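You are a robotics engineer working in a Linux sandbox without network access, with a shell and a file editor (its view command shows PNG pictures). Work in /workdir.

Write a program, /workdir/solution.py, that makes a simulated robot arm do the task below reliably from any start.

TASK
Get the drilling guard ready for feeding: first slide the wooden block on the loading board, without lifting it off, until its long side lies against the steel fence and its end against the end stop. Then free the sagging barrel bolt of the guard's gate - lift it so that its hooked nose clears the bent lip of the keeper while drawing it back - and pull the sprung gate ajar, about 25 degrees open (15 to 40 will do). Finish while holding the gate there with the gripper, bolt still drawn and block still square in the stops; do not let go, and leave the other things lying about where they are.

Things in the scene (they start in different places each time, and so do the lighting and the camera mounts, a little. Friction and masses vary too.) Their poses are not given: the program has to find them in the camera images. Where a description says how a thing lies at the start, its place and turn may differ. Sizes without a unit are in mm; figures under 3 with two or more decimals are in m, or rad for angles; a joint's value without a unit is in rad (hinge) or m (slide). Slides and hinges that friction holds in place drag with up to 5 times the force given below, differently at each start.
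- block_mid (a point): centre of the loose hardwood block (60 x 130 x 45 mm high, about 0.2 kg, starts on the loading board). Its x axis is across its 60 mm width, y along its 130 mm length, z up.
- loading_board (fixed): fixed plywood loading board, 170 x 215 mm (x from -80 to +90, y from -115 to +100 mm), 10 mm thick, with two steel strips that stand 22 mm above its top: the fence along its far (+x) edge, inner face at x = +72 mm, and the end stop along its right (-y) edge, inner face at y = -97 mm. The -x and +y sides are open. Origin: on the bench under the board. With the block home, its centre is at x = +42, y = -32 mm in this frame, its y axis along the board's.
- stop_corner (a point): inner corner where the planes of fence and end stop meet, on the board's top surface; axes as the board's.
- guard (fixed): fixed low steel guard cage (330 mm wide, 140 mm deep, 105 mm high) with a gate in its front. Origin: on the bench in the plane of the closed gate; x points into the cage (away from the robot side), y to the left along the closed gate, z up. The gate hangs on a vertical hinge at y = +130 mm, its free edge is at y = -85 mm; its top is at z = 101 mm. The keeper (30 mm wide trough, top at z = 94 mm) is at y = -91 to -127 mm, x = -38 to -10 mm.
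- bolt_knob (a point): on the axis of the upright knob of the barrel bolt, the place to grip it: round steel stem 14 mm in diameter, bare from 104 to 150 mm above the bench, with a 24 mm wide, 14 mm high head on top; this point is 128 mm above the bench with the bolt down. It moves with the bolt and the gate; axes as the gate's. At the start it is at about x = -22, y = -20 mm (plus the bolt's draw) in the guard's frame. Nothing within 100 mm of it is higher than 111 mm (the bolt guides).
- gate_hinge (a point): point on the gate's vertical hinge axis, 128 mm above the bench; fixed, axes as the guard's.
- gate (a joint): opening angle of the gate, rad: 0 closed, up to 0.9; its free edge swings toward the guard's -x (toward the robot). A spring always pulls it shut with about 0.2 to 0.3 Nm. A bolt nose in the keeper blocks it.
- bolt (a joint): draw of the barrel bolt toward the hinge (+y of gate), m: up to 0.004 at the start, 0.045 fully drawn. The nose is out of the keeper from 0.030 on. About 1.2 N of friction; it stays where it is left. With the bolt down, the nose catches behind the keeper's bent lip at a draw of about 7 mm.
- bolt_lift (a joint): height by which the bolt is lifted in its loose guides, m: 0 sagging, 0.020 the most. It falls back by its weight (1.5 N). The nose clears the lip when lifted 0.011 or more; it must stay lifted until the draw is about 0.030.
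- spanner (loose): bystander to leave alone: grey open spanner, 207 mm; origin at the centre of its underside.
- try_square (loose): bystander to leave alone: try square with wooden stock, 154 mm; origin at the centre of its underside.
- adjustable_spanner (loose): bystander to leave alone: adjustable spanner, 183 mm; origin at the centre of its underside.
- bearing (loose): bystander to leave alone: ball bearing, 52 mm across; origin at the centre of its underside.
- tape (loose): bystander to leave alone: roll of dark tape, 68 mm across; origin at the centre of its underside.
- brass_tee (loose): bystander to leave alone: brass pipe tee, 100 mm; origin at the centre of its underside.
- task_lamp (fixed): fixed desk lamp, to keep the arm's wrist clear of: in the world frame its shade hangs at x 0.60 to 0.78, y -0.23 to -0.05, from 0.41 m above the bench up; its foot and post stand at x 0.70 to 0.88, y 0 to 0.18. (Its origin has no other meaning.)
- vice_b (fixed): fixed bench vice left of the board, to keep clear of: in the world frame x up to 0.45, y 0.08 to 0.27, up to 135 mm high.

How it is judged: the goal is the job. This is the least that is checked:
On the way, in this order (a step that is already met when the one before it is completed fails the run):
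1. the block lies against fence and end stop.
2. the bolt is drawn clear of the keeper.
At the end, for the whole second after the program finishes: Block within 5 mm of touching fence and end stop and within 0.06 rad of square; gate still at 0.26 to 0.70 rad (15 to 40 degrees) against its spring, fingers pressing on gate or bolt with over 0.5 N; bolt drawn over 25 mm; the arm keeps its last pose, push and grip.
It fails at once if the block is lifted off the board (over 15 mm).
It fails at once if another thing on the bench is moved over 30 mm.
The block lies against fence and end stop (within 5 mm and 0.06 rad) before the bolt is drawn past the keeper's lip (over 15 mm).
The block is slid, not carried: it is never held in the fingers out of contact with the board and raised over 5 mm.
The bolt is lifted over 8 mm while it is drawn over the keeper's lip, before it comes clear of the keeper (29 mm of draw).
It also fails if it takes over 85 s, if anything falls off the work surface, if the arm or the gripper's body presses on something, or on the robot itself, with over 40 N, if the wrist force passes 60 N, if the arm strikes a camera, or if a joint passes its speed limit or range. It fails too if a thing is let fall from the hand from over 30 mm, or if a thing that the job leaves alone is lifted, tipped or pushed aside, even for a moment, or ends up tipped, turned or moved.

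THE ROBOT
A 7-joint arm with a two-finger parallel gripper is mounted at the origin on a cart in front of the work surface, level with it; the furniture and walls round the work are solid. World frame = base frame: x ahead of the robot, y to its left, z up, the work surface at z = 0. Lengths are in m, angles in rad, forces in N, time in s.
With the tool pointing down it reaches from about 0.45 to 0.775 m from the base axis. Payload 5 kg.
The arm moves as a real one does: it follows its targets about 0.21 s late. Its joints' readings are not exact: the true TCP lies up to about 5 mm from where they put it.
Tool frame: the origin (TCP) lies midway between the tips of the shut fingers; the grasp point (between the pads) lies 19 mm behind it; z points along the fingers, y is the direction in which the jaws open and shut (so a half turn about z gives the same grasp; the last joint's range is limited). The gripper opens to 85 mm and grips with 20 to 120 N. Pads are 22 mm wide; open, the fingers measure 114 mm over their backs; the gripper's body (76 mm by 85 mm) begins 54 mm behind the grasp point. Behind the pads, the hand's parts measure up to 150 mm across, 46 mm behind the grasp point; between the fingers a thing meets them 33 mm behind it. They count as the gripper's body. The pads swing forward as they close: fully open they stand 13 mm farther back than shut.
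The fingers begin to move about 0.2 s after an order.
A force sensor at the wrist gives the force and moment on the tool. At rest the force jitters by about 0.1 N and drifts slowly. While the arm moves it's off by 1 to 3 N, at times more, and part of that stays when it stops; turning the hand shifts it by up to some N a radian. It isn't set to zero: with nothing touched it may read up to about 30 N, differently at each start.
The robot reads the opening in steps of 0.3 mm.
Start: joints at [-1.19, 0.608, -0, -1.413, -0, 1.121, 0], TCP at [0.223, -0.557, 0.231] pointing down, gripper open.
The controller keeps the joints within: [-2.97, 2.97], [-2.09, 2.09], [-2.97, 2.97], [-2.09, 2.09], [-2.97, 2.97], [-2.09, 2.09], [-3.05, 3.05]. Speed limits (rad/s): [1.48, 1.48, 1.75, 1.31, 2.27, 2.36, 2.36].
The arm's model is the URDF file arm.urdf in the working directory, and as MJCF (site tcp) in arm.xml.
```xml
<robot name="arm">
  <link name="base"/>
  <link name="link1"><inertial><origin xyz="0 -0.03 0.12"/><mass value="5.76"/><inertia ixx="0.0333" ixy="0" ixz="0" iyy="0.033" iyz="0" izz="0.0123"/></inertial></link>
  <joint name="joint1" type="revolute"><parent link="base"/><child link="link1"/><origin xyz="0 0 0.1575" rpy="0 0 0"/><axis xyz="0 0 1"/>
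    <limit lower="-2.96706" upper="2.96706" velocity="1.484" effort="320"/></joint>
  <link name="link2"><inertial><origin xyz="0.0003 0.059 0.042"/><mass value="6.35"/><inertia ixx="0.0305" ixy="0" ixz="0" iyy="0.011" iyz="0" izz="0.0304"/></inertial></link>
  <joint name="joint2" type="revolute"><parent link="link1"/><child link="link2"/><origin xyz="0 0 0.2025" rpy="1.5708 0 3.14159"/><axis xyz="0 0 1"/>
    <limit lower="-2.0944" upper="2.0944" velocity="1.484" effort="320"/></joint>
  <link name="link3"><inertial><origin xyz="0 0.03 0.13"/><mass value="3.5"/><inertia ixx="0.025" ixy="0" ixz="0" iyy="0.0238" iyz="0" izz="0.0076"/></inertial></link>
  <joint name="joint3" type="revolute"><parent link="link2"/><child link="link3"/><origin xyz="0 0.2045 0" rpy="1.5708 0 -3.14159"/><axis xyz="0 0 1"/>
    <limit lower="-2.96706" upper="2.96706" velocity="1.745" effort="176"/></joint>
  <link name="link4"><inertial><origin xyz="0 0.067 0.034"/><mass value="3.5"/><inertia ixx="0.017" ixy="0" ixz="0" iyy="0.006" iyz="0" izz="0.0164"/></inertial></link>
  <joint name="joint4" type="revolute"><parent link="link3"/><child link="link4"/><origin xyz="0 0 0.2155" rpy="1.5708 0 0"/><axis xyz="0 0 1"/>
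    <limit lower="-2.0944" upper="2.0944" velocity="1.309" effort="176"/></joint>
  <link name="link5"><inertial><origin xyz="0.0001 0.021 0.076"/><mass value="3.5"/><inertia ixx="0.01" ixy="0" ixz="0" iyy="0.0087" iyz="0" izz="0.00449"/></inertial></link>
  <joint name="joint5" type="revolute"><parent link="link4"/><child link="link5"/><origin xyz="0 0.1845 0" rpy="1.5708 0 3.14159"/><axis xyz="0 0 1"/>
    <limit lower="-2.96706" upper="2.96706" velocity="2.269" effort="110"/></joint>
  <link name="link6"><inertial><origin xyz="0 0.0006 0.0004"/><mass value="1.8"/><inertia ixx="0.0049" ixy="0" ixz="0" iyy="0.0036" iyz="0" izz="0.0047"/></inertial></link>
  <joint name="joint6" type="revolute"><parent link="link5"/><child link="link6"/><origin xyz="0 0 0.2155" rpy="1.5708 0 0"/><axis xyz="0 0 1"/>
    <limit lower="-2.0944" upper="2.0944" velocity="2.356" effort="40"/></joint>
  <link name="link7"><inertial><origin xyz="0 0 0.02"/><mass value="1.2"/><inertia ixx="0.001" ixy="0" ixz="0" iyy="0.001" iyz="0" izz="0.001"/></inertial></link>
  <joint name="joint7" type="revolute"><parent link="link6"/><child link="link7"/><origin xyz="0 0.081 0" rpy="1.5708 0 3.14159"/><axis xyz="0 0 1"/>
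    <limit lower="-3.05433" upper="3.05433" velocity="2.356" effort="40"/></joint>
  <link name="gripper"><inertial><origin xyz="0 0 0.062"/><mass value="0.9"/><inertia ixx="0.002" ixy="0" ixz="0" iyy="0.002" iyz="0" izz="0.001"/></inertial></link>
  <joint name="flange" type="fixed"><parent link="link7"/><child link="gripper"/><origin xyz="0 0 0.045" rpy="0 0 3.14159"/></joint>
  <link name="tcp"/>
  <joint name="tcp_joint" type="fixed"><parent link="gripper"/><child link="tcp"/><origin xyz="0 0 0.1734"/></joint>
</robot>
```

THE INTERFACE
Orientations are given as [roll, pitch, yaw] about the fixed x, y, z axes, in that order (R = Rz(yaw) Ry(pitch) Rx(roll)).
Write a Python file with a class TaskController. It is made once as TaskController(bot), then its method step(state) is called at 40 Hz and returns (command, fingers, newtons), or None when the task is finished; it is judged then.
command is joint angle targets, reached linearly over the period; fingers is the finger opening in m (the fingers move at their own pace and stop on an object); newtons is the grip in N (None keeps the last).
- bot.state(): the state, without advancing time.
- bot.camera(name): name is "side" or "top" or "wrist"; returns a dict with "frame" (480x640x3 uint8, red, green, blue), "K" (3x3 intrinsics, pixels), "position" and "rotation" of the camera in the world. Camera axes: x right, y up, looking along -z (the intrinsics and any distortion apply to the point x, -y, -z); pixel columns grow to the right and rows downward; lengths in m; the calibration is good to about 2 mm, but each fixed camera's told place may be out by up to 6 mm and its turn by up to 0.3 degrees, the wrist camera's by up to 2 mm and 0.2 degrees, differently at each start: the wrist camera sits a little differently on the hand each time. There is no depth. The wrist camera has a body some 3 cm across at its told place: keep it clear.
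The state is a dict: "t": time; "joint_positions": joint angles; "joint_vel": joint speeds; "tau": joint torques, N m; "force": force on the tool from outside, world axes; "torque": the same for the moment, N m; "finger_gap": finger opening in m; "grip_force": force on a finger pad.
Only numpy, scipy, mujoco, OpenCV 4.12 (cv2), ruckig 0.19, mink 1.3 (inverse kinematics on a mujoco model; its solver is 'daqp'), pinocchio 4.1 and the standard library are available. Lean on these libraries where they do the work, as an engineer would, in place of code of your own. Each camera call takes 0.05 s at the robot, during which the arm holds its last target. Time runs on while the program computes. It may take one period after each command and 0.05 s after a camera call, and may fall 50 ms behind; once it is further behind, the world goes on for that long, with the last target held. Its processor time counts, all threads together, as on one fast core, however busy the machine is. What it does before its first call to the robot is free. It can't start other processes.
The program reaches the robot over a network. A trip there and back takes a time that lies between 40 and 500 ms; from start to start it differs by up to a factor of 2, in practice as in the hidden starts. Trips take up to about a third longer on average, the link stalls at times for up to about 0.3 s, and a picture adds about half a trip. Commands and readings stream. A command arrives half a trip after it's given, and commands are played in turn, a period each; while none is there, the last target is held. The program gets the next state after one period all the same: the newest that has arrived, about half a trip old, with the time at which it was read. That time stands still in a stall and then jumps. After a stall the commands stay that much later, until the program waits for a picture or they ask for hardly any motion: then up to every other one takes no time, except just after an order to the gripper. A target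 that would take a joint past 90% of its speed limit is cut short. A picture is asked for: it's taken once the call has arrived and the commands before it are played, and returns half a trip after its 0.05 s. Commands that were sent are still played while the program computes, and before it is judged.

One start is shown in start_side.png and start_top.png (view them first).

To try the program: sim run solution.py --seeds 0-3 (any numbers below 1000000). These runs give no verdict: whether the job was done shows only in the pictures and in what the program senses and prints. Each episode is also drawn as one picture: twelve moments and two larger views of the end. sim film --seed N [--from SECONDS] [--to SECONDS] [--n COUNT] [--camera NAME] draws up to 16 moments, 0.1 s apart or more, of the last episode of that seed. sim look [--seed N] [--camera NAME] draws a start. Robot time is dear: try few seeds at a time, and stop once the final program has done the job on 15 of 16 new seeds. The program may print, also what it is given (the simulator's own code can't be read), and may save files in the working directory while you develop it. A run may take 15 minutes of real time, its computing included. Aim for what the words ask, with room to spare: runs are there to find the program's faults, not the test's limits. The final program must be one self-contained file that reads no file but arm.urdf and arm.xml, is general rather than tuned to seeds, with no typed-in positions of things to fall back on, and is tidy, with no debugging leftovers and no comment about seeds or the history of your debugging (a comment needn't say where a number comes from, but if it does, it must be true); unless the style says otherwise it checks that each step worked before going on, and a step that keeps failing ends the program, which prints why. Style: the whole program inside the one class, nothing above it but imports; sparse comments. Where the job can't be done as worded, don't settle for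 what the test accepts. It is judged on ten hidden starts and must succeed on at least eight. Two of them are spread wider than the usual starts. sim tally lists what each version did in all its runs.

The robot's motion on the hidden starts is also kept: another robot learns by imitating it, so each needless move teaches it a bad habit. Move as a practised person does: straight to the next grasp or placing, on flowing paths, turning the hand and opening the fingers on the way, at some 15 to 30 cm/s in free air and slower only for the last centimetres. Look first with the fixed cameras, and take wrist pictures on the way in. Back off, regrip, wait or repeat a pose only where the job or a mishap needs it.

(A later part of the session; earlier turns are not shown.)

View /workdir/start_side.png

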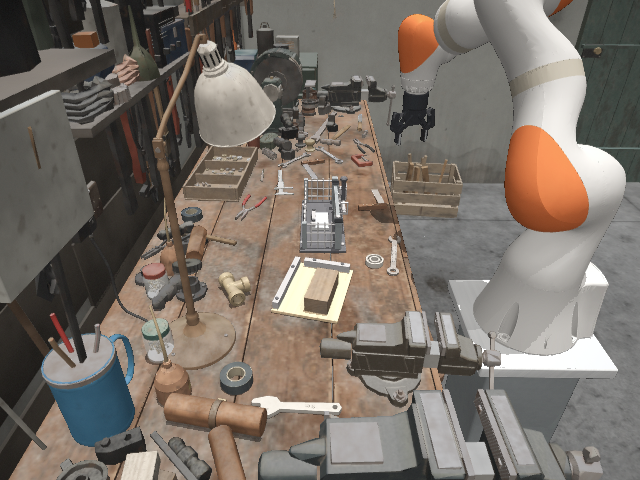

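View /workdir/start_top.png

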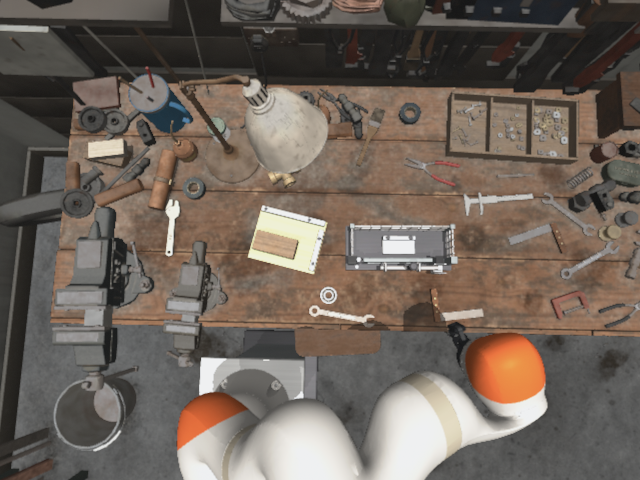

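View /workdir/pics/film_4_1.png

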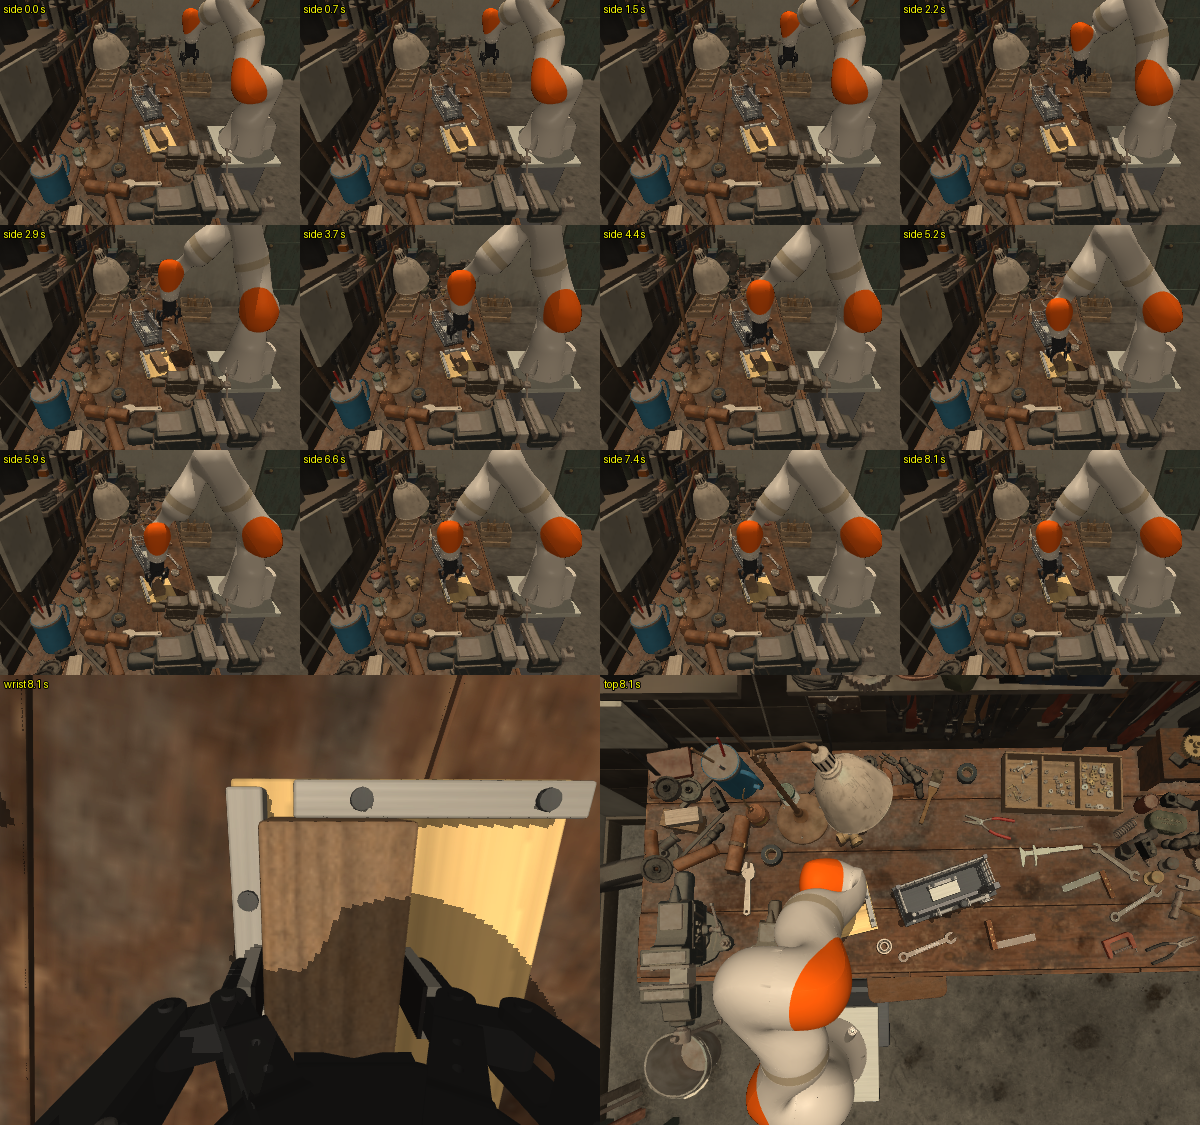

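```bash
cd /workdir; PYTHONPATH=dev python3 - <<'E'
from ed import *
between("        for _ in range(40):","    def open_gate","""        for axis in (self.turn([0, -1, 0], board[3]), self.turn([1, 0, 0], board[3])):
            f0 = self.state["force"]
            for _ in range(200):
                yield self.shift(axis * 0.0015 * self.DT)
                if (f0 - self.state["force"]) @ axis > 8:
                    break
            yield from self.hold(0.8)

""")
save()
s=open('dev/wrap.txt').read()
s=s.replace("        if r is None:\n            s.bot.camera('wrist'); s.bot.camera('top')\n","        if r is None or np.linalg.norm(st['force']-s.log[0][10:13])>42:\n            if r is None: s.bot.camera('wrist'); s.bot.camera('top')\n            r=None\n")
open('dev/wrap.txt','w').write(s)
E
cat > dev/lg.py <<'E'
from u import *
import sys
D=pickle.load(open(sys.argv[1],'rb'));L=D['log'];a,b,k=float(sys.argv[2]),float(sys.argv[3]),int(sys.argv[4])
yaw=[f for f in D['fits'] if f[1]==('board_edges' if len(sys.argv)<6 else 'guard_edges')][1][2]
R=Rot.from_euler('z',yaw[3]).as_matrix()
for l in L[(L[:,0]>=a)&(L[:,0]<=b)][::k]:
    print('%.2f'%l[0],'cmd %6.1f %6.1f %6.1f'%tuple((l[1:4]-yaw[:3])@R*1e3),'| %6.1f %6.1f %6.1f'%tuple((l[7:10]-yaw[:3])@R*1e3),'F %5.1f %5.1f %5.1f'%tuple((l[10:13]-L[0,10:13])@R),'gap %.1f grip %.1f ord %.0f'%(l[13]*1e3,l[14],l[15]*1e3))
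E
cat solution.py dev/wrap.txt > dev_sol.py; sim run dev_sol.py --seeds 1; python3 dev/lg.py $(ls -t data/r_*|head -1) 3.5 20 3
```

```text
seed 1: ran (21.7 s, 0.57 s of it while the program computed)
  peaks (forces smoothed over 0.04 s; joint_speed as a share of its limit): {'wrist_N': 40.26, 'joint_speed': 0.63}
  printed:
    Block in the stops, bolt drawn, gate held ajar.
    data/r_57806_5006.pkl
    1 board_edges [ 0.4613 -0.0302  0.0007  0.2211] 0.93
    1 block_edges [ 0.4619 -0.0198  0.0007  0.3304] 0.76
    3 guard_edges [ 0.4867 -0.4019 -0.0006  0.3197] 0.79
seed 1 drawn, picture: /workdir/pics/film_5_1.png
1 run
3.66 cmd  -11.9  -13.2  154.3 |  -13.2  -15.0  154.6 F   0.1   0.2  -0.5 gap 85.0 grip 0.0 ord 85
3.73 cmd  -11.8  -13.0  153.4 |  -12.6  -14.1  154.5 F   0.1   0.3  -0.3 gap 85.0 grip 0.0 ord 85
3.80 cmd  -11.2  -12.0  150.6 |  -12.3  -13.7  154.4 F   0.3   0.2  -0.2 gap 85.0 grip 0.0 ord 85
3.88 cmd  -10.0  -10.2  144.7 |  -12.1  -13.5  154.4 F   0.1   0.1  -0.2 gap 85.0 grip 0.0 ord 85
3.94 cmd   -8.1   -7.2  135.1 |  -12.0  -13.3  154.2 F  -0.1   0.1  -0.3 gap 85.0 grip 0.0 ord 85
4.03 cmd   -5.8   -3.6  122.4 |  -11.7  -13.0  153.4 F  -0.7   0.1   0.3 gap 85.0 grip 0.0 ord 85
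4.11 cmd   -3.4    0.2  107.5 |  -11.1  -12.2  150.8 F   0.2  -0.0   0.6 gap 85.0 grip 0.0 ord 85
4.17 cmd   -1.2    3.7   91.7 |  -10.3  -10.9  146.6 F  -0.2  -0.3   1.1 gap 85.0 grip 0.0 ord 85
4.24 cmd    0.6    6.5   76.0 |   -8.9   -9.0  140.3 F  -0.2  -0.4   0.9 gap 85.0 grip 0.0 ord 85
4.33 cmd    1.8    8.4   61.5 |   -6.8   -5.8  129.2 F   0.1  -0.3   1.0 gap 85.0 grip 0.0 ord 85
4.39 cmd    2.5    9.5   49.4 |   -4.8   -3.0  118.2 F  -0.2  -0.1   1.9 gap 85.0 grip 0.0 ord 85
4.48 cmd    2.8    9.9   41.0 |   -2.2    1.0  101.1 F   0.2   0.5   0.7 gap 85.0 grip 0.0 ord 85
4.55 cmd    2.8   10.0   36.3 |   -0.6    3.6   88.1 F   1.6   0.1   0.7 gap 85.0 grip 0.0 ord 85
4.62 cmd    2.8   10.0   34.4 |    0.9    5.9   73.9 F   1.4  -0.1  -0.3 gap 85.0 grip 0.0 ord 85
4.70 cmd    2.8   10.0   34.0 |    1.8    7.6   61.2 F   0.6  -0.7  -1.6 gap 85.0 grip 0.0 ord 85
4.78 cmd    2.8   10.0   34.0 |    2.3    8.7   51.0 F   0.3  -0.1  -0.7 gap 85.0 grip 0.0 ord 0
4.84 cmd    2.8   10.0   34.0 |    2.5    9.3   44.5 F   0.5   0.3  -0.9 gap 85.0 grip 0.0 ord 0
4.92 cmd    2.8   10.0   34.0 |    2.7    9.7   39.3 F  -0.2   0.2  -0.9 gap 85.0 grip 0.0 ord 0
5.00 cmd    2.8   10.0   34.0 |    2.7    9.9   36.7 F  -0.3  -0.3  -0.1 gap 85.0 grip 0.0 ord 0
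5.08 cmd    2.8   10.0   34.0 |    2.8    9.9   35.3 F  -0.1   0.4  -0.0 gap 85.0 grip 0.0 ord 0
5.14 cmd    2.8   10.0   34.0 |    2.8   10.0   34.7 F   0.2  -0.1   0.2 gap 78.4 grip 0.0 ord 0
5.22 cmd    2.8   10.0   34.0 |    2.8   10.0   34.4 F   0.1   0.3   0.2 gap 68.1 grip 0.0 ord 0
5.30 cmd    2.8   10.0   34.0 |    2.8   10.0   34.2 F  -2.3   0.7  13.7 gap 59.5 grip 20.1 ord 0
5.38 cmd    3.2    9.6   34.0 |    2.8   10.0   34.2 F  -3.1   0.8  13.8 gap 59.5 grip 20.0 ord 0
5.46 cmd    4.6    8.0   34.0 |    2.8   10.0   34.2 F  -3.4   1.0  15.4 gap 59.5 grip 20.2 ord 0
5.53 cmd    7.9    4.5   34.0 |    2.8   10.0   34.2 F  -3.6   1.0  16.1 gap 59.5 grip 20.3 ord 0
5.60 cmd   12.5   -0.4   34.0 |    2.8    9.9   34.2 F  -5.2   2.4  18.1 gap 59.5 grip 20.5 ord 0
5.67 cmd   17.6   -5.9   34.0 |    3.2    9.7   34.2 F  -4.5   4.8  18.4 gap 59.5 grip 20.6 ord 0
5.75 cmd   22.7  -11.4   34.0 |    4.4    8.5   34.2 F  -3.7   6.0  17.6 gap 59.5 grip 20.5 ord 0
5.83 cmd   27.8  -16.9   34.0 |    6.8    6.0   34.2 F  -4.2   5.5  18.1 gap 59.5 grip 20.6 ord 0
5.90 cmd   32.6  -22.1   34.0 |   10.2    2.5   34.3 F  -4.3   6.0  18.7 gap 59.5 grip 20.6 ord 0
5.97 cmd   36.4  -26.2   34.0 |   14.2   -1.8   34.3 F  -5.0   5.6  19.4 gap 59.5 grip 20.7 ord 0
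6.06 cmd   38.4  -28.3   34.0 |   19.3   -7.2   34.3 F  -3.8   5.2  21.4 gap 59.5 grip 20.8 ord 0
6.13 cmd   39.0  -29.0   34.0 |   24.1  -12.4   34.3 F  -3.5   6.1  21.0 gap 59.5 grip 20.9 ord 0
6.18 cmd   39.0  -29.0   34.0 |   27.2  -15.7   34.3 F  -3.9   5.8  21.8 gap 59.5 grip 20.9 ord 0
6.28 cmd   39.0  -29.0   34.0 |   32.7  -21.6   34.3 F  -3.6   5.4  21.7 gap 59.5 grip 21.0 ord 0
6.35 cmd   39.0  -29.0   34.0 |   35.2  -24.5   34.4 F  -4.0   5.4  21.6 gap 59.5 grip 21.0 ord 0
6.42 cmd   39.0  -29.0   34.0 |   36.9  -26.3   34.4 F  -3.8   5.8  22.2 gap 59.5 grip 21.0 ord 0
6.50 cmd   39.0  -29.0   34.0 |   38.1  -27.6   34.4 F  -3.8   5.5  21.8 gap 59.5 grip 21.0 ord 0
6.58 cmd   39.0  -29.0   34.0 |   38.6  -28.2   34.4 F  -4.0   5.8  21.8 gap 59.5 grip 21.0 ord 0
6.66 cmd   39.0  -29.0   34.0 |   38.9  -28.4   34.4 F  -4.0   5.9  21.5 gap 59.5 grip 21.0 ord 0
6.71 cmd   39.0  -29.0   34.0 |   39.0  -28.6   34.4 F  -4.1   5.9  21.8 gap 59.5 grip 21.0 ord 0
6.81 cmd   39.0  -29.0   34.0 |   39.1  -28.7   34.4 F  -3.8   6.1  21.4 gap 59.5 grip 21.0 ord 0
6.88 cmd   39.0  -29.2   34.0 |   39.1  -28.7   34.4 F  -3.9   6.1  21.5 gap 59.5 grip 21.0 ord 0
6.96 cmd   39.0  -29.3   34.0 |   39.1  -28.7   34.4 F  -3.9   6.1  21.5 gap 59.5 grip 21.0 ord 0
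7.02 cmd   39.0  -29.4   34.0 |   39.1  -28.7   34.4 F  -3.7   6.0  21.6 gap 59.5 grip 21.0 ord 0
7.11 cmd   39.0  -29.5   34.0 |   39.1  -28.8   34.4 F  -3.3   6.3  21.2 gap 59.5 grip 20.9 ord 0
7.17 cmd   39.0  -29.6   34.0 |   39.2  -28.8   34.4 F  -2.9   6.3  20.7 gap 59.5 grip 20.9 ord 0
7.26 cmd   39.0  -29.7   34.0 |   39.2  -28.9   34.4 F  -2.4   6.3  20.1 gap 59.5 grip 20.8 ord 0
7.31 cmd   39.0  -29.8   34.0 |   39.2  -29.0   34.4 F  -2.0   6.4  20.1 gap 59.5 grip 20.8 ord 0
7.40 cmd   39.0  -29.9   34.0 |   39.3  -29.1   34.4 F  -1.4   6.1  19.3 gap 59.5 grip 20.7 ord 0
7.47 cmd   39.0  -30.1   34.0 |   39.3  -29.2   34.4 F  -1.2   6.2  19.3 gap 59.5 grip 20.7 ord 0
7.55 cmd   39.0  -30.2   34.0 |   39.3  -29.3   34.4 F  -1.0   6.1  18.9 gap 59.5 grip 20.6 ord 0
7.62 cmd   39.0  -30.3   34.0 |   39.3  -29.5   34.4 F  -0.7   6.2  18.5 gap 59.5 grip 20.6 ord 0
7.71 cmd   39.0  -30.4   34.0 |   39.4  -29.6   34.4 F  -0.4   6.0  18.4 gap 59.5 grip 20.6 ord 0
7.78 cmd   39.0  -30.5   34.0 |   39.4  -29.7   34.4 F  -0.5   5.8  18.4 gap 59.5 grip 20.6 ord 0
7.84 cmd   39.0  -30.6   34.0 |   39.4  -29.8   34.4 F  -0.4   6.1  18.4 gap 59.5 grip 20.6 ord 0
7.92 cmd   39.0  -30.7   34.0 |   39.4  -29.9   34.4 F  -0.3   5.8  18.2 gap 59.5 grip 20.6 ord 0
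7.98 cmd   39.0  -30.8   34.0 |   39.4  -30.0   34.4 F  -0.2   5.7  18.3 gap 59.5 grip 20.6 ord 0
8.08 cmd   39.0  -31.0   34.0 |   39.4  -30.1   34.4 F  -0.1   5.8  18.3 gap 59.5 grip 20.6 ord 0
8.16 cmd   39.0  -31.1   34.0 |   39.4  -30.3   34.4 F   0.1   5.9  18.1 gap 59.5 grip 20.6 ord 0
8.23 cmd   39.0  -31.2   34.0 |   39.4  -30.4   34.4 F   0.0   6.0  18.0 gap 59.5 grip 20.5 ord 0
8.31 cmd   39.0  -31.3   34.0 |   39.4  -30.5   34.4 F  -0.1   6.0  18.2 gap 59.5 grip 20.5 ord 0
8.38 cmd   39.0  -31.4   34.0 |   39.4  -30.6   34.4 F  -0.2   5.9  18.3 gap 59.5 grip 20.5 ord 0
8.45 cmd   39.0  -31.5   34.0 |   39.4  -30.7   34.4 F   0.1   5.9  18.0 gap 59.5 grip 20.5 ord 0
8.53 cmd   39.0  -31.6   34.0 |   39.4  -30.8   34.4 F  -0.1   5.8  18.2 gap 59.5 grip 20.5 ord 0
8.60 cmd   39.0  -31.7   34.0 |   39.4  -30.9   34.4 F  -0.1   6.1  18.0 gap 59.5 grip 20.5 ord 0
8.68 cmd   39.0  -31.9   34.0 |   39.4  -31.0   34.4 F  -0.1   5.8  18.1 gap 59.5 grip 20.5 ord 0
8.75 cmd   39.0  -32.0   34.0 |   39.4  -31.2   34.4 F   0.0   5.8  18.1 gap 59.5 grip 20.5 ord 0
8.82 cmd   39.0  -32.1   34.0 |   39.4  -31.3   34.4 F  -0.1   5.8  18.2 gap 59.5 grip 20.5 ord 0
8.91 cmd   39.0  -32.2   34.0 |   39.4  -31.3   34.4 F  -0.2   7.7  18.5 gap 59.5 grip 20.6 ord 0
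8.96 cmd   39.0  -32.3   34.0 |   39.4  -31.3   34.4 F  -0.2   8.7  18.9 gap 59.5 grip 20.6 ord 0
9.06 cmd   39.0  -32.4   34.0 |   39.4  -31.4   34.4 F  -0.2  10.3  19.5 gap 59.5 grip 20.7 ord 0
9.12 cmd   39.0  -32.5   34.0 |   39.4  -31.4   34.4 F  -0.2  11.6  19.9 gap 59.5 grip 20.7 ord 0
9.21 cmd   39.0  -32.6   34.0 |   39.4  -31.4   34.4 F  -0.2  12.9  20.4 gap 59.5 grip 20.8 ord 0
9.27 cmd   39.0  -32.8   34.0 |   39.4  -31.4   34.4 F   0.1  14.0  20.7 gap 59.5 grip 20.8 ord 0
9.35 cmd   39.0  -32.8   34.0 |   39.4  -31.4   34.4 F  -0.1  15.4  21.1 gap 59.5 grip 20.9 ord 0
9.43 cmd   39.0  -32.8   34.0 |   39.4  -31.5   34.4 F  -0.2  16.9  21.6 gap 59.5 grip 20.9 ord 0
9.50 cmd   39.0  -32.8   34.0 |   39.4  -31.5   34.4 F  -0.0  18.2  22.0 gap 59.5 grip 21.0 ord 0
9.57 cmd   39.0  -32.8   34.0 |   39.4  -31.5   34.4 F  -0.0  18.8  22.4 gap 59.5 grip 21.0 ord 0
9.65 cmd   39.0  -32.8   34.0 |   39.4  -31.5   34.4 F  -0.0  19.4  22.4 gap 59.5 grip 21.1 ord 0
9.73 cmd   39.0  -32.8   34.0 |   39.4  -31.5   34.4 F  -0.1  19.7  22.7 gap 59.5 grip 21.1 ord 0
9.79 cmd   39.0  -32.8   34.0 |   39.4  -31.5   34.4 F  -0.1  19.8  22.7 gap 59.5 grip 21.1 ord 0
9.88 cmd   39.0  -32.8   34.0 |   39.4  -31.5   34.4 F  -0.1  19.9  22.7 gap 59.5 grip 21.1 ord 0
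9.95 cmd   39.0  -32.8   34.0 |   39.4  -31.5   34.4 F  -0.2  20.0  22.7 gap 59.5 grip 21.1 ord 0
10.03 cmd   39.0  -32.8   34.0 |   39.4  -31.5   34.4 F  -0.1  20.0  22.7 gap 59.5 grip 21.1 ord 0
10.11 cmd   39.0  -32.8   34.0 |   39.4  -31.5   34.4 F  -0.3  20.1  22.9 gap 59.5 grip 21.1 ord 0
10.18 cmd   39.2  -32.8   34.0 |   39.4  -31.5   34.4 F  -0.1  20.1  22.7 gap 59.5 grip 21.1 ord 0
10.26 cmd   39.3  -32.8   34.0 |   39.4  -31.5   34.4 F  -0.0  20.1  22.6 gap 59.5 grip 21.1 ord 0
10.33 cmd   39.4  -32.8   34.0 |   39.4  -31.5   34.4 F  -0.3  20.0  22.7 gap 59.5 grip 21.1 ord 0
10.41 cmd   39.5  -32.8   34.0 |   39.4  -31.5   34.4 F  -0.8  20.2  23.4 gap 59.5 grip 21.2 ord 0
10.47 cmd   39.6  -32.8   34.0 |   39.4  -31.5   34.4 F  -1.5  20.2  24.0 gap 59.5 grip 21.2 ord 0
10.53 cmd   39.7  -32.8   34.0 |   39.4  -31.5   34.4 F  -2.2  20.4  24.8 gap 59.5 grip 21.3 ord 0
10.62 cmd   39.8  -32.8   34.0 |   39.5  -31.4   34.4 F  -3.7  20.8  26.4 gap 59.5 grip 21.5 ord 0
10.71 cmd   39.9  -32.8   34.0 |   39.5  -31.4   34.4 F  -5.0  20.8  27.5 gap 59.5 grip 21.6 ord 0
10.78 cmd   40.1  -32.8   34.0 |   39.5  -31.4   34.4 F  -6.2  20.7  28.5 gap 59.5 grip 21.8 ord 0
10.84 cmd   40.2  -32.8   34.0 |   39.5  -31.5   34.3 F  -6.8  20.6  29.0 gap 59.5 grip 21.8 ord 0
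10.91 cmd   40.3  -32.8   34.0 |   39.6  -31.5   34.3 F  -7.8  20.5  29.9 gap 59.5 grip 21.9 ord 0
10.99 cmd   40.3  -32.8   34.0 |   39.6  -31.5   34.3 F  -8.6  20.2  30.4 gap 59.5 grip 22.0 ord 0
11.08 cmd   40.3  -32.8   34.0 |   39.6  -31.5   34.3 F  -9.9  20.4  31.7 gap 59.5 grip 22.1 ord 0
11.16 cmd   40.3  -32.8   34.0 |   39.6  -31.5   34.3 F -11.0  20.2  32.2 gap 59.5 grip 22.2 ord 0
11.22 cmd   40.3  -32.8   34.0 |   39.7  -31.5   34.3 F -11.4  20.0  32.4 gap 59.5 grip 22.2 ord 0
11.30 cmd   40.3  -32.8   34.0 |   39.7  -31.5   34.3 F -12.1  20.1  32.9 gap 59.5 grip 22.3 ord 0
11.38 cmd   40.3  -32.8   34.0 |   39.7  -31.5   34.3 F -11.9  19.9  32.9 gap 59.5 grip 22.3 ord 0
11.44 cmd   40.3  -32.8   34.0 |   39.7  -31.5   34.3 F -12.1  19.9  33.1 gap 59.5 grip 22.3 ord 0
11.53 cmd   40.3  -32.8   34.0 |   39.7  -31.5   34.3 F -11.6  20.0  32.1 gap 59.5 grip 22.2 ord 0
11.61 cmd   40.3  -32.8   34.0 |   39.7  -31.5   34.3 F -11.8  20.0  32.3 gap 59.5 grip 22.2 ord 0
11.68 cmd   40.3  -32.8   34.0 |   39.7  -31.5   34.3 F -11.6  19.8  32.2 gap 59.5 grip 22.2 ord 0
11.75 cmd   40.3  -32.8   34.0 |   39.7  -31.5   34.3 F -11.6  20.0  32.3 gap 59.5 grip 22.2 ord 0
11.82 cmd   40.3  -32.8   34.0 |   39.7  -31.5   34.3 F -11.7  19.8  32.3 gap 59.5 grip 22.2 ord 85
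11.90 cmd   40.3  -32.8   34.0 |   39.7  -31.5   34.3 F -11.7  20.0  32.3 gap 59.5 grip 22.2 ord 85
11.97 cmd   40.3  -32.8   34.0 |   39.7  -31.5   34.3 F -11.8  19.9  32.2 gap 59.5 grip 22.2 ord 85
12.05 cmd   40.3  -32.8   34.0 |   39.7  -31.5   34.3 F -11.8  19.9  32.3 gap 59.5 grip 22.2 ord 85
12.12 cmd   40.3  -32.8   34.0 |   39.9  -31.6   34.2 F   2.6  -0.2  -1.0 gap 60.9 grip 0.0 ord 85
12.45 cmd   40.3  -32.8   34.2 |   40.3  -32.7   34.0 F   0.0   0.0   0.2 gap 85.0 grip 0.0 ord 85
12.53 cmd   40.3  -32.8   35.7 |   40.3  -32.7   34.0 F   0.0   0.0   0.1 gap 85.0 grip 0.0 ord 85
12.60 cmd   40.2  -33.1   39.6 |   40.3  -32.7   34.0 F  -0.0   0.0   0.2 gap 85.0 grip 0.0 ord 85
12.68 cmd   39.6  -34.6   46.9 |   40.3  -32.7   34.0 F   0.2   0.1   0.2 gap 85.0 grip 0.0 ord 85
12.76 cmd   38.1  -38.7   57.3 |   40.3  -32.8   34.5 F  -0.3   0.2   0.1 gap 85.0 grip 0.0 ord 85
12.82 cmd   35.4  -46.1   69.9 |   40.2  -32.8   35.7 F  -0.1   0.3  -0.4 gap 85.0 grip 0.0 ord 85
12.90 cmd   31.5  -56.8   83.4 |   40.1  -33.2   38.7 F   1.1   0.4  -0.8 gap 85.0 grip 0.0 ord 85
12.97 cmd   26.7  -69.9   96.8 |   39.6  -34.5   44.1 F   0.6   0.6  -0.3 gap 85.0 grip 0.0 ord 56
13.05 cmd   21.4  -84.3  109.3 |   38.6  -37.6   52.1 F  -0.1   1.2  -0.1 gap 85.0 grip 0.0 ord 56
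13.12 cmd   15.9  -99.3  120.6 |   36.8  -42.8   61.9 F   0.9   2.1   0.3 gap 85.0 grip 0.0 ord 56
13.20 cmd   10.3 -114.5  131.1 |   34.1  -50.8   73.3 F   0.4   1.3   0.6 gap 85.0 grip 0.0 ord 56
13.28 cmd    4.6 -129.9  140.7 |   30.0  -62.5   86.8 F   1.5   1.6  -0.2 gap 85.0 grip 0.0 ord 56
13.35 cmd   -1.2 -145.6  149.7 |   26.1  -73.6   97.7 F   1.1   0.2  -0.3 gap 78.4 grip 0.0 ord 56
13.41 cmd   -7.0 -161.4  158.1 |   22.3  -84.2  106.8 F   0.1  -0.1  -0.6 gap 70.5 grip 0.0 ord 56
13.51 cmd  -12.8 -177.3  165.9 |   15.4 -103.3  121.6 F   0.1   0.4   0.1 gap 56.8 grip 0.0 ord 56
13.57 cmd  -18.7 -193.4  173.2 |   10.5 -116.6  130.8 F   0.1  -0.1   0.7 gap 56.1 grip 0.0 ord 56
13.66 cmd  -24.7 -209.7  179.9 |    4.3 -133.6  141.5 F   1.6  -0.1   0.5 gap 56.1 grip 0.0 ord 56
13.72 cmd  -30.7 -226.0  186.2 |   -0.8 -147.5  149.4 F   0.6  -0.1  -0.5 gap 56.1 grip 0.0 ord 56
13.80 cmd  -36.8 -242.4  191.9 |   -6.6 -163.2  157.8 F   0.7  -1.0  -0.2 gap 56.1 grip 0.0 ord 56
13.86 cmd  -42.9 -259.0  197.1 |  -11.1 -175.6  163.9 F   1.2   0.5  -1.3 gap 56.1 grip 0.0 ord 56
13.96 cmd  -49.0 -275.7  201.7 |  -19.0 -197.0  173.7 F   0.6   2.0   0.8 gap 56.1 grip 0.0 ord 56
14.03 cmd  -55.1 -292.5  205.7 |  -24.3 -211.4  179.6 F   0.2   0.3  -0.4 gap 56.1 grip 0.0 ord 56
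14.10 cmd  -61.3 -309.1  209.0 |  -30.3 -227.7  185.9 F   0.8   1.1   0.7 gap 56.1 grip 0.0 ord 56
14.18 cmd  -67.0 -324.7  211.5 |  -37.0 -246.0  192.1 F   2.8  -0.2   1.9 gap 56.1 grip 0.0 ord 56
14.25 cmd  -72.0 -338.3  213.0 |  -42.4 -260.7  196.7 F   0.5   0.1   2.2 gap 56.1 grip 0.0 ord 56
14.33 cmd  -76.0 -349.2  213.9 |  -49.2 -279.2  201.7 F   0.1   1.0   0.9 gap 56.1 grip 0.0 ord 56
14.40 cmd  -78.9 -357.0  214.2 |  -54.6 -293.9  205.1 F   0.9   1.3   1.2 gap 56.1 grip 0.0 ord 56
14.47 cmd  -80.6 -361.8  214.3 |  -60.5 -309.8  208.3 F   0.1   2.6  -0.1 gap 56.1 grip 0.0 ord 56
14.55 cmd  -81.5 -364.2  214.3 |  -66.0 -324.3  210.6 F   0.2   1.3   0.1 gap 56.1 grip 0.0 ord 56
14.62 cmd  -81.8 -364.9  214.3 |  -70.7 -336.7  212.2 F   0.9   1.1   0.6 gap 56.1 grip 0.0 ord 56
14.70 cmd  -81.8 -364.9  214.3 |  -74.6 -346.7  213.1 F   1.0   0.3   0.0 gap 56.1 grip 0.0 ord 56
15.03 cmd  -81.7 -365.1  214.2 |  -81.3 -363.6  214.3 F   0.6   0.8   0.0 gap 56.1 grip 0.0 ord 56
15.09 cmd  -81.5 -366.2  213.4 |  -81.5 -364.2  214.3 F   0.6   1.2   0.2 gap 56.1 grip 0.0 ord 56
15.18 cmd  -80.9 -369.2  210.8 |  -81.7 -364.6  214.3 F   0.6   1.4   0.1 gap 56.1 grip 0.0 ord 56
15.24 cmd  -79.9 -373.9  205.0 |  -81.7 -364.8  214.3 F   0.8   1.6  -0.0 gap 56.1 grip 0.0 ord 56
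15.32 cmd  -78.8 -378.8  195.7 |  -81.6 -365.3  214.0 F   0.7   1.7   0.0 gap 56.1 grip 0.0 ord 56
15.40 cmd  -78.0 -382.6  184.1 |  -81.3 -366.7  212.9 F   0.9   1.9   0.8 gap 56.1 grip 0.0 ord 56
15.45 cmd  -77.5 -385.1  171.6 |  -81.0 -368.4  211.3 F   0.4   1.9   1.0 gap 56.1 grip 0.0 ord 56
15.53 cmd  -77.2 -386.5  159.7 |  -80.2 -372.0  206.6 F   0.5   2.2   1.0 gap 56.1 grip 0.0 ord 56
15.62 cmd  -77.1 -387.0  149.8 |  -79.3 -376.2  198.9 F   0.3   1.4   0.6 gap 56.1 grip 0.0 ord 56
15.70 cmd  -77.0 -387.2  143.1 |  -78.5 -380.0  189.1 F   0.3   0.5  -1.3 gap 56.1 grip 0.0 ord 56
15.77 cmd  -77.0 -387.2  139.9 |  -78.0 -382.2  181.4 F   1.0   2.0  -0.8 gap 56.1 grip 0.0 ord 56
15.85 cmd  -77.0 -387.2  138.8 |  -77.6 -384.4  171.4 F   0.5   1.3   0.5 gap 56.1 grip 0.0 ord 56
15.92 cmd  -77.0 -387.2  138.7 |  -77.3 -385.6  163.1 F   1.2   1.3  -0.5 gap 56.1 grip 0.0 ord 56
15.99 cmd  -77.0 -387.2  138.7 |  -77.2 -386.3  154.5 F   0.6   1.0  -0.7 gap 56.1 grip 0.0 ord 0
16.07 cmd  -77.0 -387.2  138.7 |  -77.1 -386.8  147.4 F   0.2   1.0  -1.4 gap 56.1 grip 0.0 ord 0
16.14 cmd  -77.0 -387.2  138.7 |  -77.1 -387.0  143.8 F   0.3   1.4  -0.8 gap 56.1 grip 0.0 ord 0
16.22 cmd  -77.0 -387.2  138.7 |  -77.1 -387.1  141.3 F   0.3   1.4  -0.4 gap 56.1 grip 0.0 ord 0
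16.29 cmd  -77.0 -387.2  138.7 |  -77.1 -387.2  140.1 F   0.8   1.7  -0.1 gap 53.7 grip 0.0 ord 0
16.37 cmd  -77.0 -387.2  138.7 |  -77.1 -387.2  139.4 F   0.6   1.5  -0.1 gap 42.7 grip 0.0 ord 0
16.45 cmd  -77.0 -387.2  138.7 |  -77.0 -387.2  139.0 F   0.6  -1.4   1.3 gap 30.3 grip 2.6 ord 0
16.52 cmd  -77.0 -387.2  138.8 |  -77.0 -387.5  139.1 F   0.5   1.4   7.7 gap 22.7 grip 23.6 ord 0
16.60 cmd  -77.0 -387.2  139.7 |  -76.9 -387.5  139.1 F   0.3   1.3   6.8 gap 22.7 grip 23.6 ord 0
16.67 cmd  -77.0 -387.2  142.5 |  -76.9 -387.5  139.1 F   0.3   1.4   7.2 gap 22.7 grip 23.6 ord 0
16.74 cmd  -77.0 -387.2  146.5 |  -76.9 -387.5  139.1 F   0.4   1.5   7.3 gap 22.7 grip 23.6 ord 0
16.82 cmd  -77.0 -387.2  150.5 |  -77.0 -387.4  139.2 F   0.5   0.9   1.6 gap 22.7 grip 23.3 ord 0
16.90 cmd  -77.0 -387.2  153.3 |  -77.0 -387.4  139.9 F   1.3  -0.6  -2.2 gap 22.7 grip 23.1 ord 0
16.97 cmd  -77.0 -387.2  154.2 |  -77.1 -387.3  141.6 F   0.9  -0.7  -1.5 gap 22.7 grip 23.1 ord 0
17.04 cmd  -77.0 -387.2  154.2 |  -77.1 -387.3  144.5 F   0.8  -0.2  -1.9 gap 22.7 grip 23.0 ord 0
17.12 cmd  -77.1 -386.8  154.2 |  -77.0 -387.3  147.6 F   1.0   0.4  -1.7 gap 22.7 grip 23.0 ord 0
17.20 cmd  -77.3 -384.6  154.2 |  -77.0 -387.3  150.5 F   0.9   1.0  -1.7 gap 22.7 grip 23.0 ord 0
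17.27 cmd  -77.7 -380.8  154.2 |  -77.0 -387.3  152.1 F   0.8   0.4  -1.7 gap 22.7 grip 23.1 ord 0
17.34 cmd  -78.1 -376.3  154.2 |  -77.0 -387.2  153.1 F   1.0  -1.1  -2.1 gap 22.7 grip 23.1 ord 0
17.43 cmd  -78.6 -371.8  154.2 |  -77.1 -386.6  153.7 F   1.4  -1.4  -1.9 gap 22.7 grip 23.1 ord 0
17.50 cmd  -79.0 -367.3  154.2 |  -77.3 -384.8  154.0 F   1.5  -1.3  -1.8 gap 22.7 grip 23.1 ord 0
17.52 cmd  -79.4 -362.9  154.2 |  -77.3 -384.3  154.0 F   1.6  -1.5  -1.7 gap 22.7 grip 23.1 ord 0
17.65 cmd  -79.9 -358.4  154.2 |  -77.9 -378.6  154.2 F   0.4  -1.3  -1.7 gap 22.7 grip 23.1 ord 0
17.72 cmd  -80.3 -354.7  154.2 |  -78.2 -375.5  154.2 F   1.0  -0.5  -1.8 gap 22.7 grip 23.1 ord 0
17.78 cmd  -80.4 -352.8  154.2 |  -78.5 -372.5  154.2 F   0.6  -1.0  -1.6 gap 22.7 grip 23.1 ord 0
17.86 cmd  -80.5 -352.4  154.2 |  -78.9 -368.8  154.2 F   1.1  -1.2  -1.1 gap 22.7 grip 23.1 ord 0
17.95 cmd  -80.5 -352.4  154.2 |  -79.4 -363.9  154.2 F  -0.1  -1.0  -1.8 gap 22.7 grip 23.1 ord 0
18.02 cmd  -81.4 -352.3  154.2 |  -79.8 -360.4  154.2 F  -0.5  -0.7  -1.5 gap 22.7 grip 23.1 ord 0
18.10 cmd  -84.4 -352.0  154.2 |  -80.1 -356.9  154.2 F  -0.2  -0.8  -1.6 gap 22.7 grip 23.1 ord 0
18.17 cmd  -89.4 -351.2  154.2 |  -80.3 -355.1  154.2 F  -0.5  -0.9  -1.3 gap 22.7 grip 23.1 ord 0
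18.24 cmd  -95.2 -350.0  154.2 |  -80.6 -353.9  154.3 F   1.7  -0.8  -1.0 gap 22.7 grip 23.1 ord 0
18.32 cmd -100.9 -348.6  154.2 |  -81.6 -353.1  154.3 F   2.8  -0.8  -1.4 gap 22.7 grip 23.1 ord 0
18.39 cmd -106.6 -346.8  154.2 |  -83.3 -352.5  154.3 F   3.3  -1.2  -1.6 gap 22.7 grip 23.1 ord 0
18.47 cmd -112.2 -344.7  154.2 |  -86.7 -351.9  154.3 F   2.4  -1.1  -1.0 gap 22.7 grip 23.1 ord 0
18.54 cmd -117.7 -342.3  154.2 |  -91.2 -351.0  154.3 F   1.5  -1.2  -0.8 gap 22.7 grip 23.1 ord 0
18.62 cmd -122.6 -339.9  154.2 |  -96.8 -349.6  154.3 F   1.8  -1.7  -1.8 gap 22.7 grip 23.1 ord 0
18.70 cmd -126.0 -338.1  154.2 | -102.2 -348.1  154.3 F   2.2  -1.9  -1.2 gap 22.7 grip 23.1 ord 0
18.77 cmd -127.3 -337.3  154.2 | -107.7 -346.3  154.3 F   1.5  -0.4  -1.1 gap 22.7 grip 23.1 ord 0
18.85 cmd -127.5 -337.2  154.2 | -113.1 -344.2  154.3 F   2.7  -0.3  -1.0 gap 22.7 grip 23.1 ord 0
18.93 cmd -127.5 -337.2  154.2 | -118.0 -342.0  154.3 F   2.2  -0.1  -1.3 gap 22.7 grip 23.1 ord 0
19.00 cmd -127.5 -337.2  154.2 | -121.9 -340.1  154.3 F   2.3   0.9  -2.0 gap 22.7 grip 23.0 ord 0
19.07 cmd -127.5 -337.2  154.2 | -124.1 -338.9  154.3 F   2.6   0.9  -1.9 gap 22.7 grip 23.1 ord 0
19.13 cmd -127.5 -337.2  154.2 | -125.5 -338.1  154.3 F   3.2   0.9  -1.6 gap 22.7 grip 23.1 ord 0
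19.23 cmd -127.5 -337.2  154.2 | -126.5 -337.6  154.3 F   3.7   1.1  -1.3 gap 22.7 grip 23.1 ord 0
19.29 cmd -127.5 -337.2  154.2 | -126.8 -337.4  154.3 F   4.0   1.2  -1.6 gap 22.7 grip 23.1 ord 0
19.37 cmd -127.5 -337.2  154.2 | -127.1 -337.3  154.2 F   3.9   1.0  -1.4 gap 22.7 grip 23.1 ord 0
19.43 cmd -127.5 -337.2  154.2 | -127.2 -337.2  154.2 F   4.0   1.3  -1.3 gap 22.7 grip 23.1 ord 0
19.52 cmd -127.5 -337.2  154.2 | -127.2 -337.2  154.2 F   4.0   1.1  -1.4 gap 22.7 grip 23.1 ord 0
19.60 cmd -127.5 -337.2  154.2 | -127.2 -337.2  154.2 F   4.0   1.2  -1.3 gap 22.7 grip 23.1 ord 0
19.68 cmd -127.5 -337.2  154.2 | -127.3 -337.1  154.2 F   3.9   1.3  -1.3 gap 22.7 grip 23.1 ord 0
19.74 cmd -127.5 -337.2  154.2 | -127.3 -337.1  154.2 F   3.8   1.1  -1.3 gap 22.7 grip 23.1 ord 0
19.82 cmd -127.5 -337.2  154.2 | -127.3 -337.1  154.2 F   3.9   1.2  -1.4 gap 22.7 grip 23.1 ord 0
19.90 cmd -127.5 -337.2  154.2 | -127.3 -337.1  154.2 F   3.9   1.2  -1.6 gap 22.7 grip 23.1 ord 0
```

View /workdir/pics/film_5_1.png

```bash
cd /workdir; cat > dev/ov.py <<'E'
from t1 import *
rows=[]
for fn in sys.argv[1:]:
  D=pickle.load(open(fn,'rb'));ims=[]
  for i,(n,c,st,pose,k) in enumerate(D['pics']):
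    if n!='wrist':continue
    items={f[1]:(f[2],getattr(t,f[1])) for f in D['fits'] if f[0]==i}
    ims.append(draw(t,c,items.values(),1.5 if len(sys.argv)==2 else .75))
  rows.append(np.vstack([np.hstack(ims[:2]),np.hstack(ims[2:4])]) if len(sys.argv)==2 else np.hstack((ims+[0*ims[0]]*4)[:4]))
cv2.imwrite('m.png',np.vstack(rows))
E
python3 dev/ov.py data/r_57806_5006.pkl
```

View /workdir/m.png

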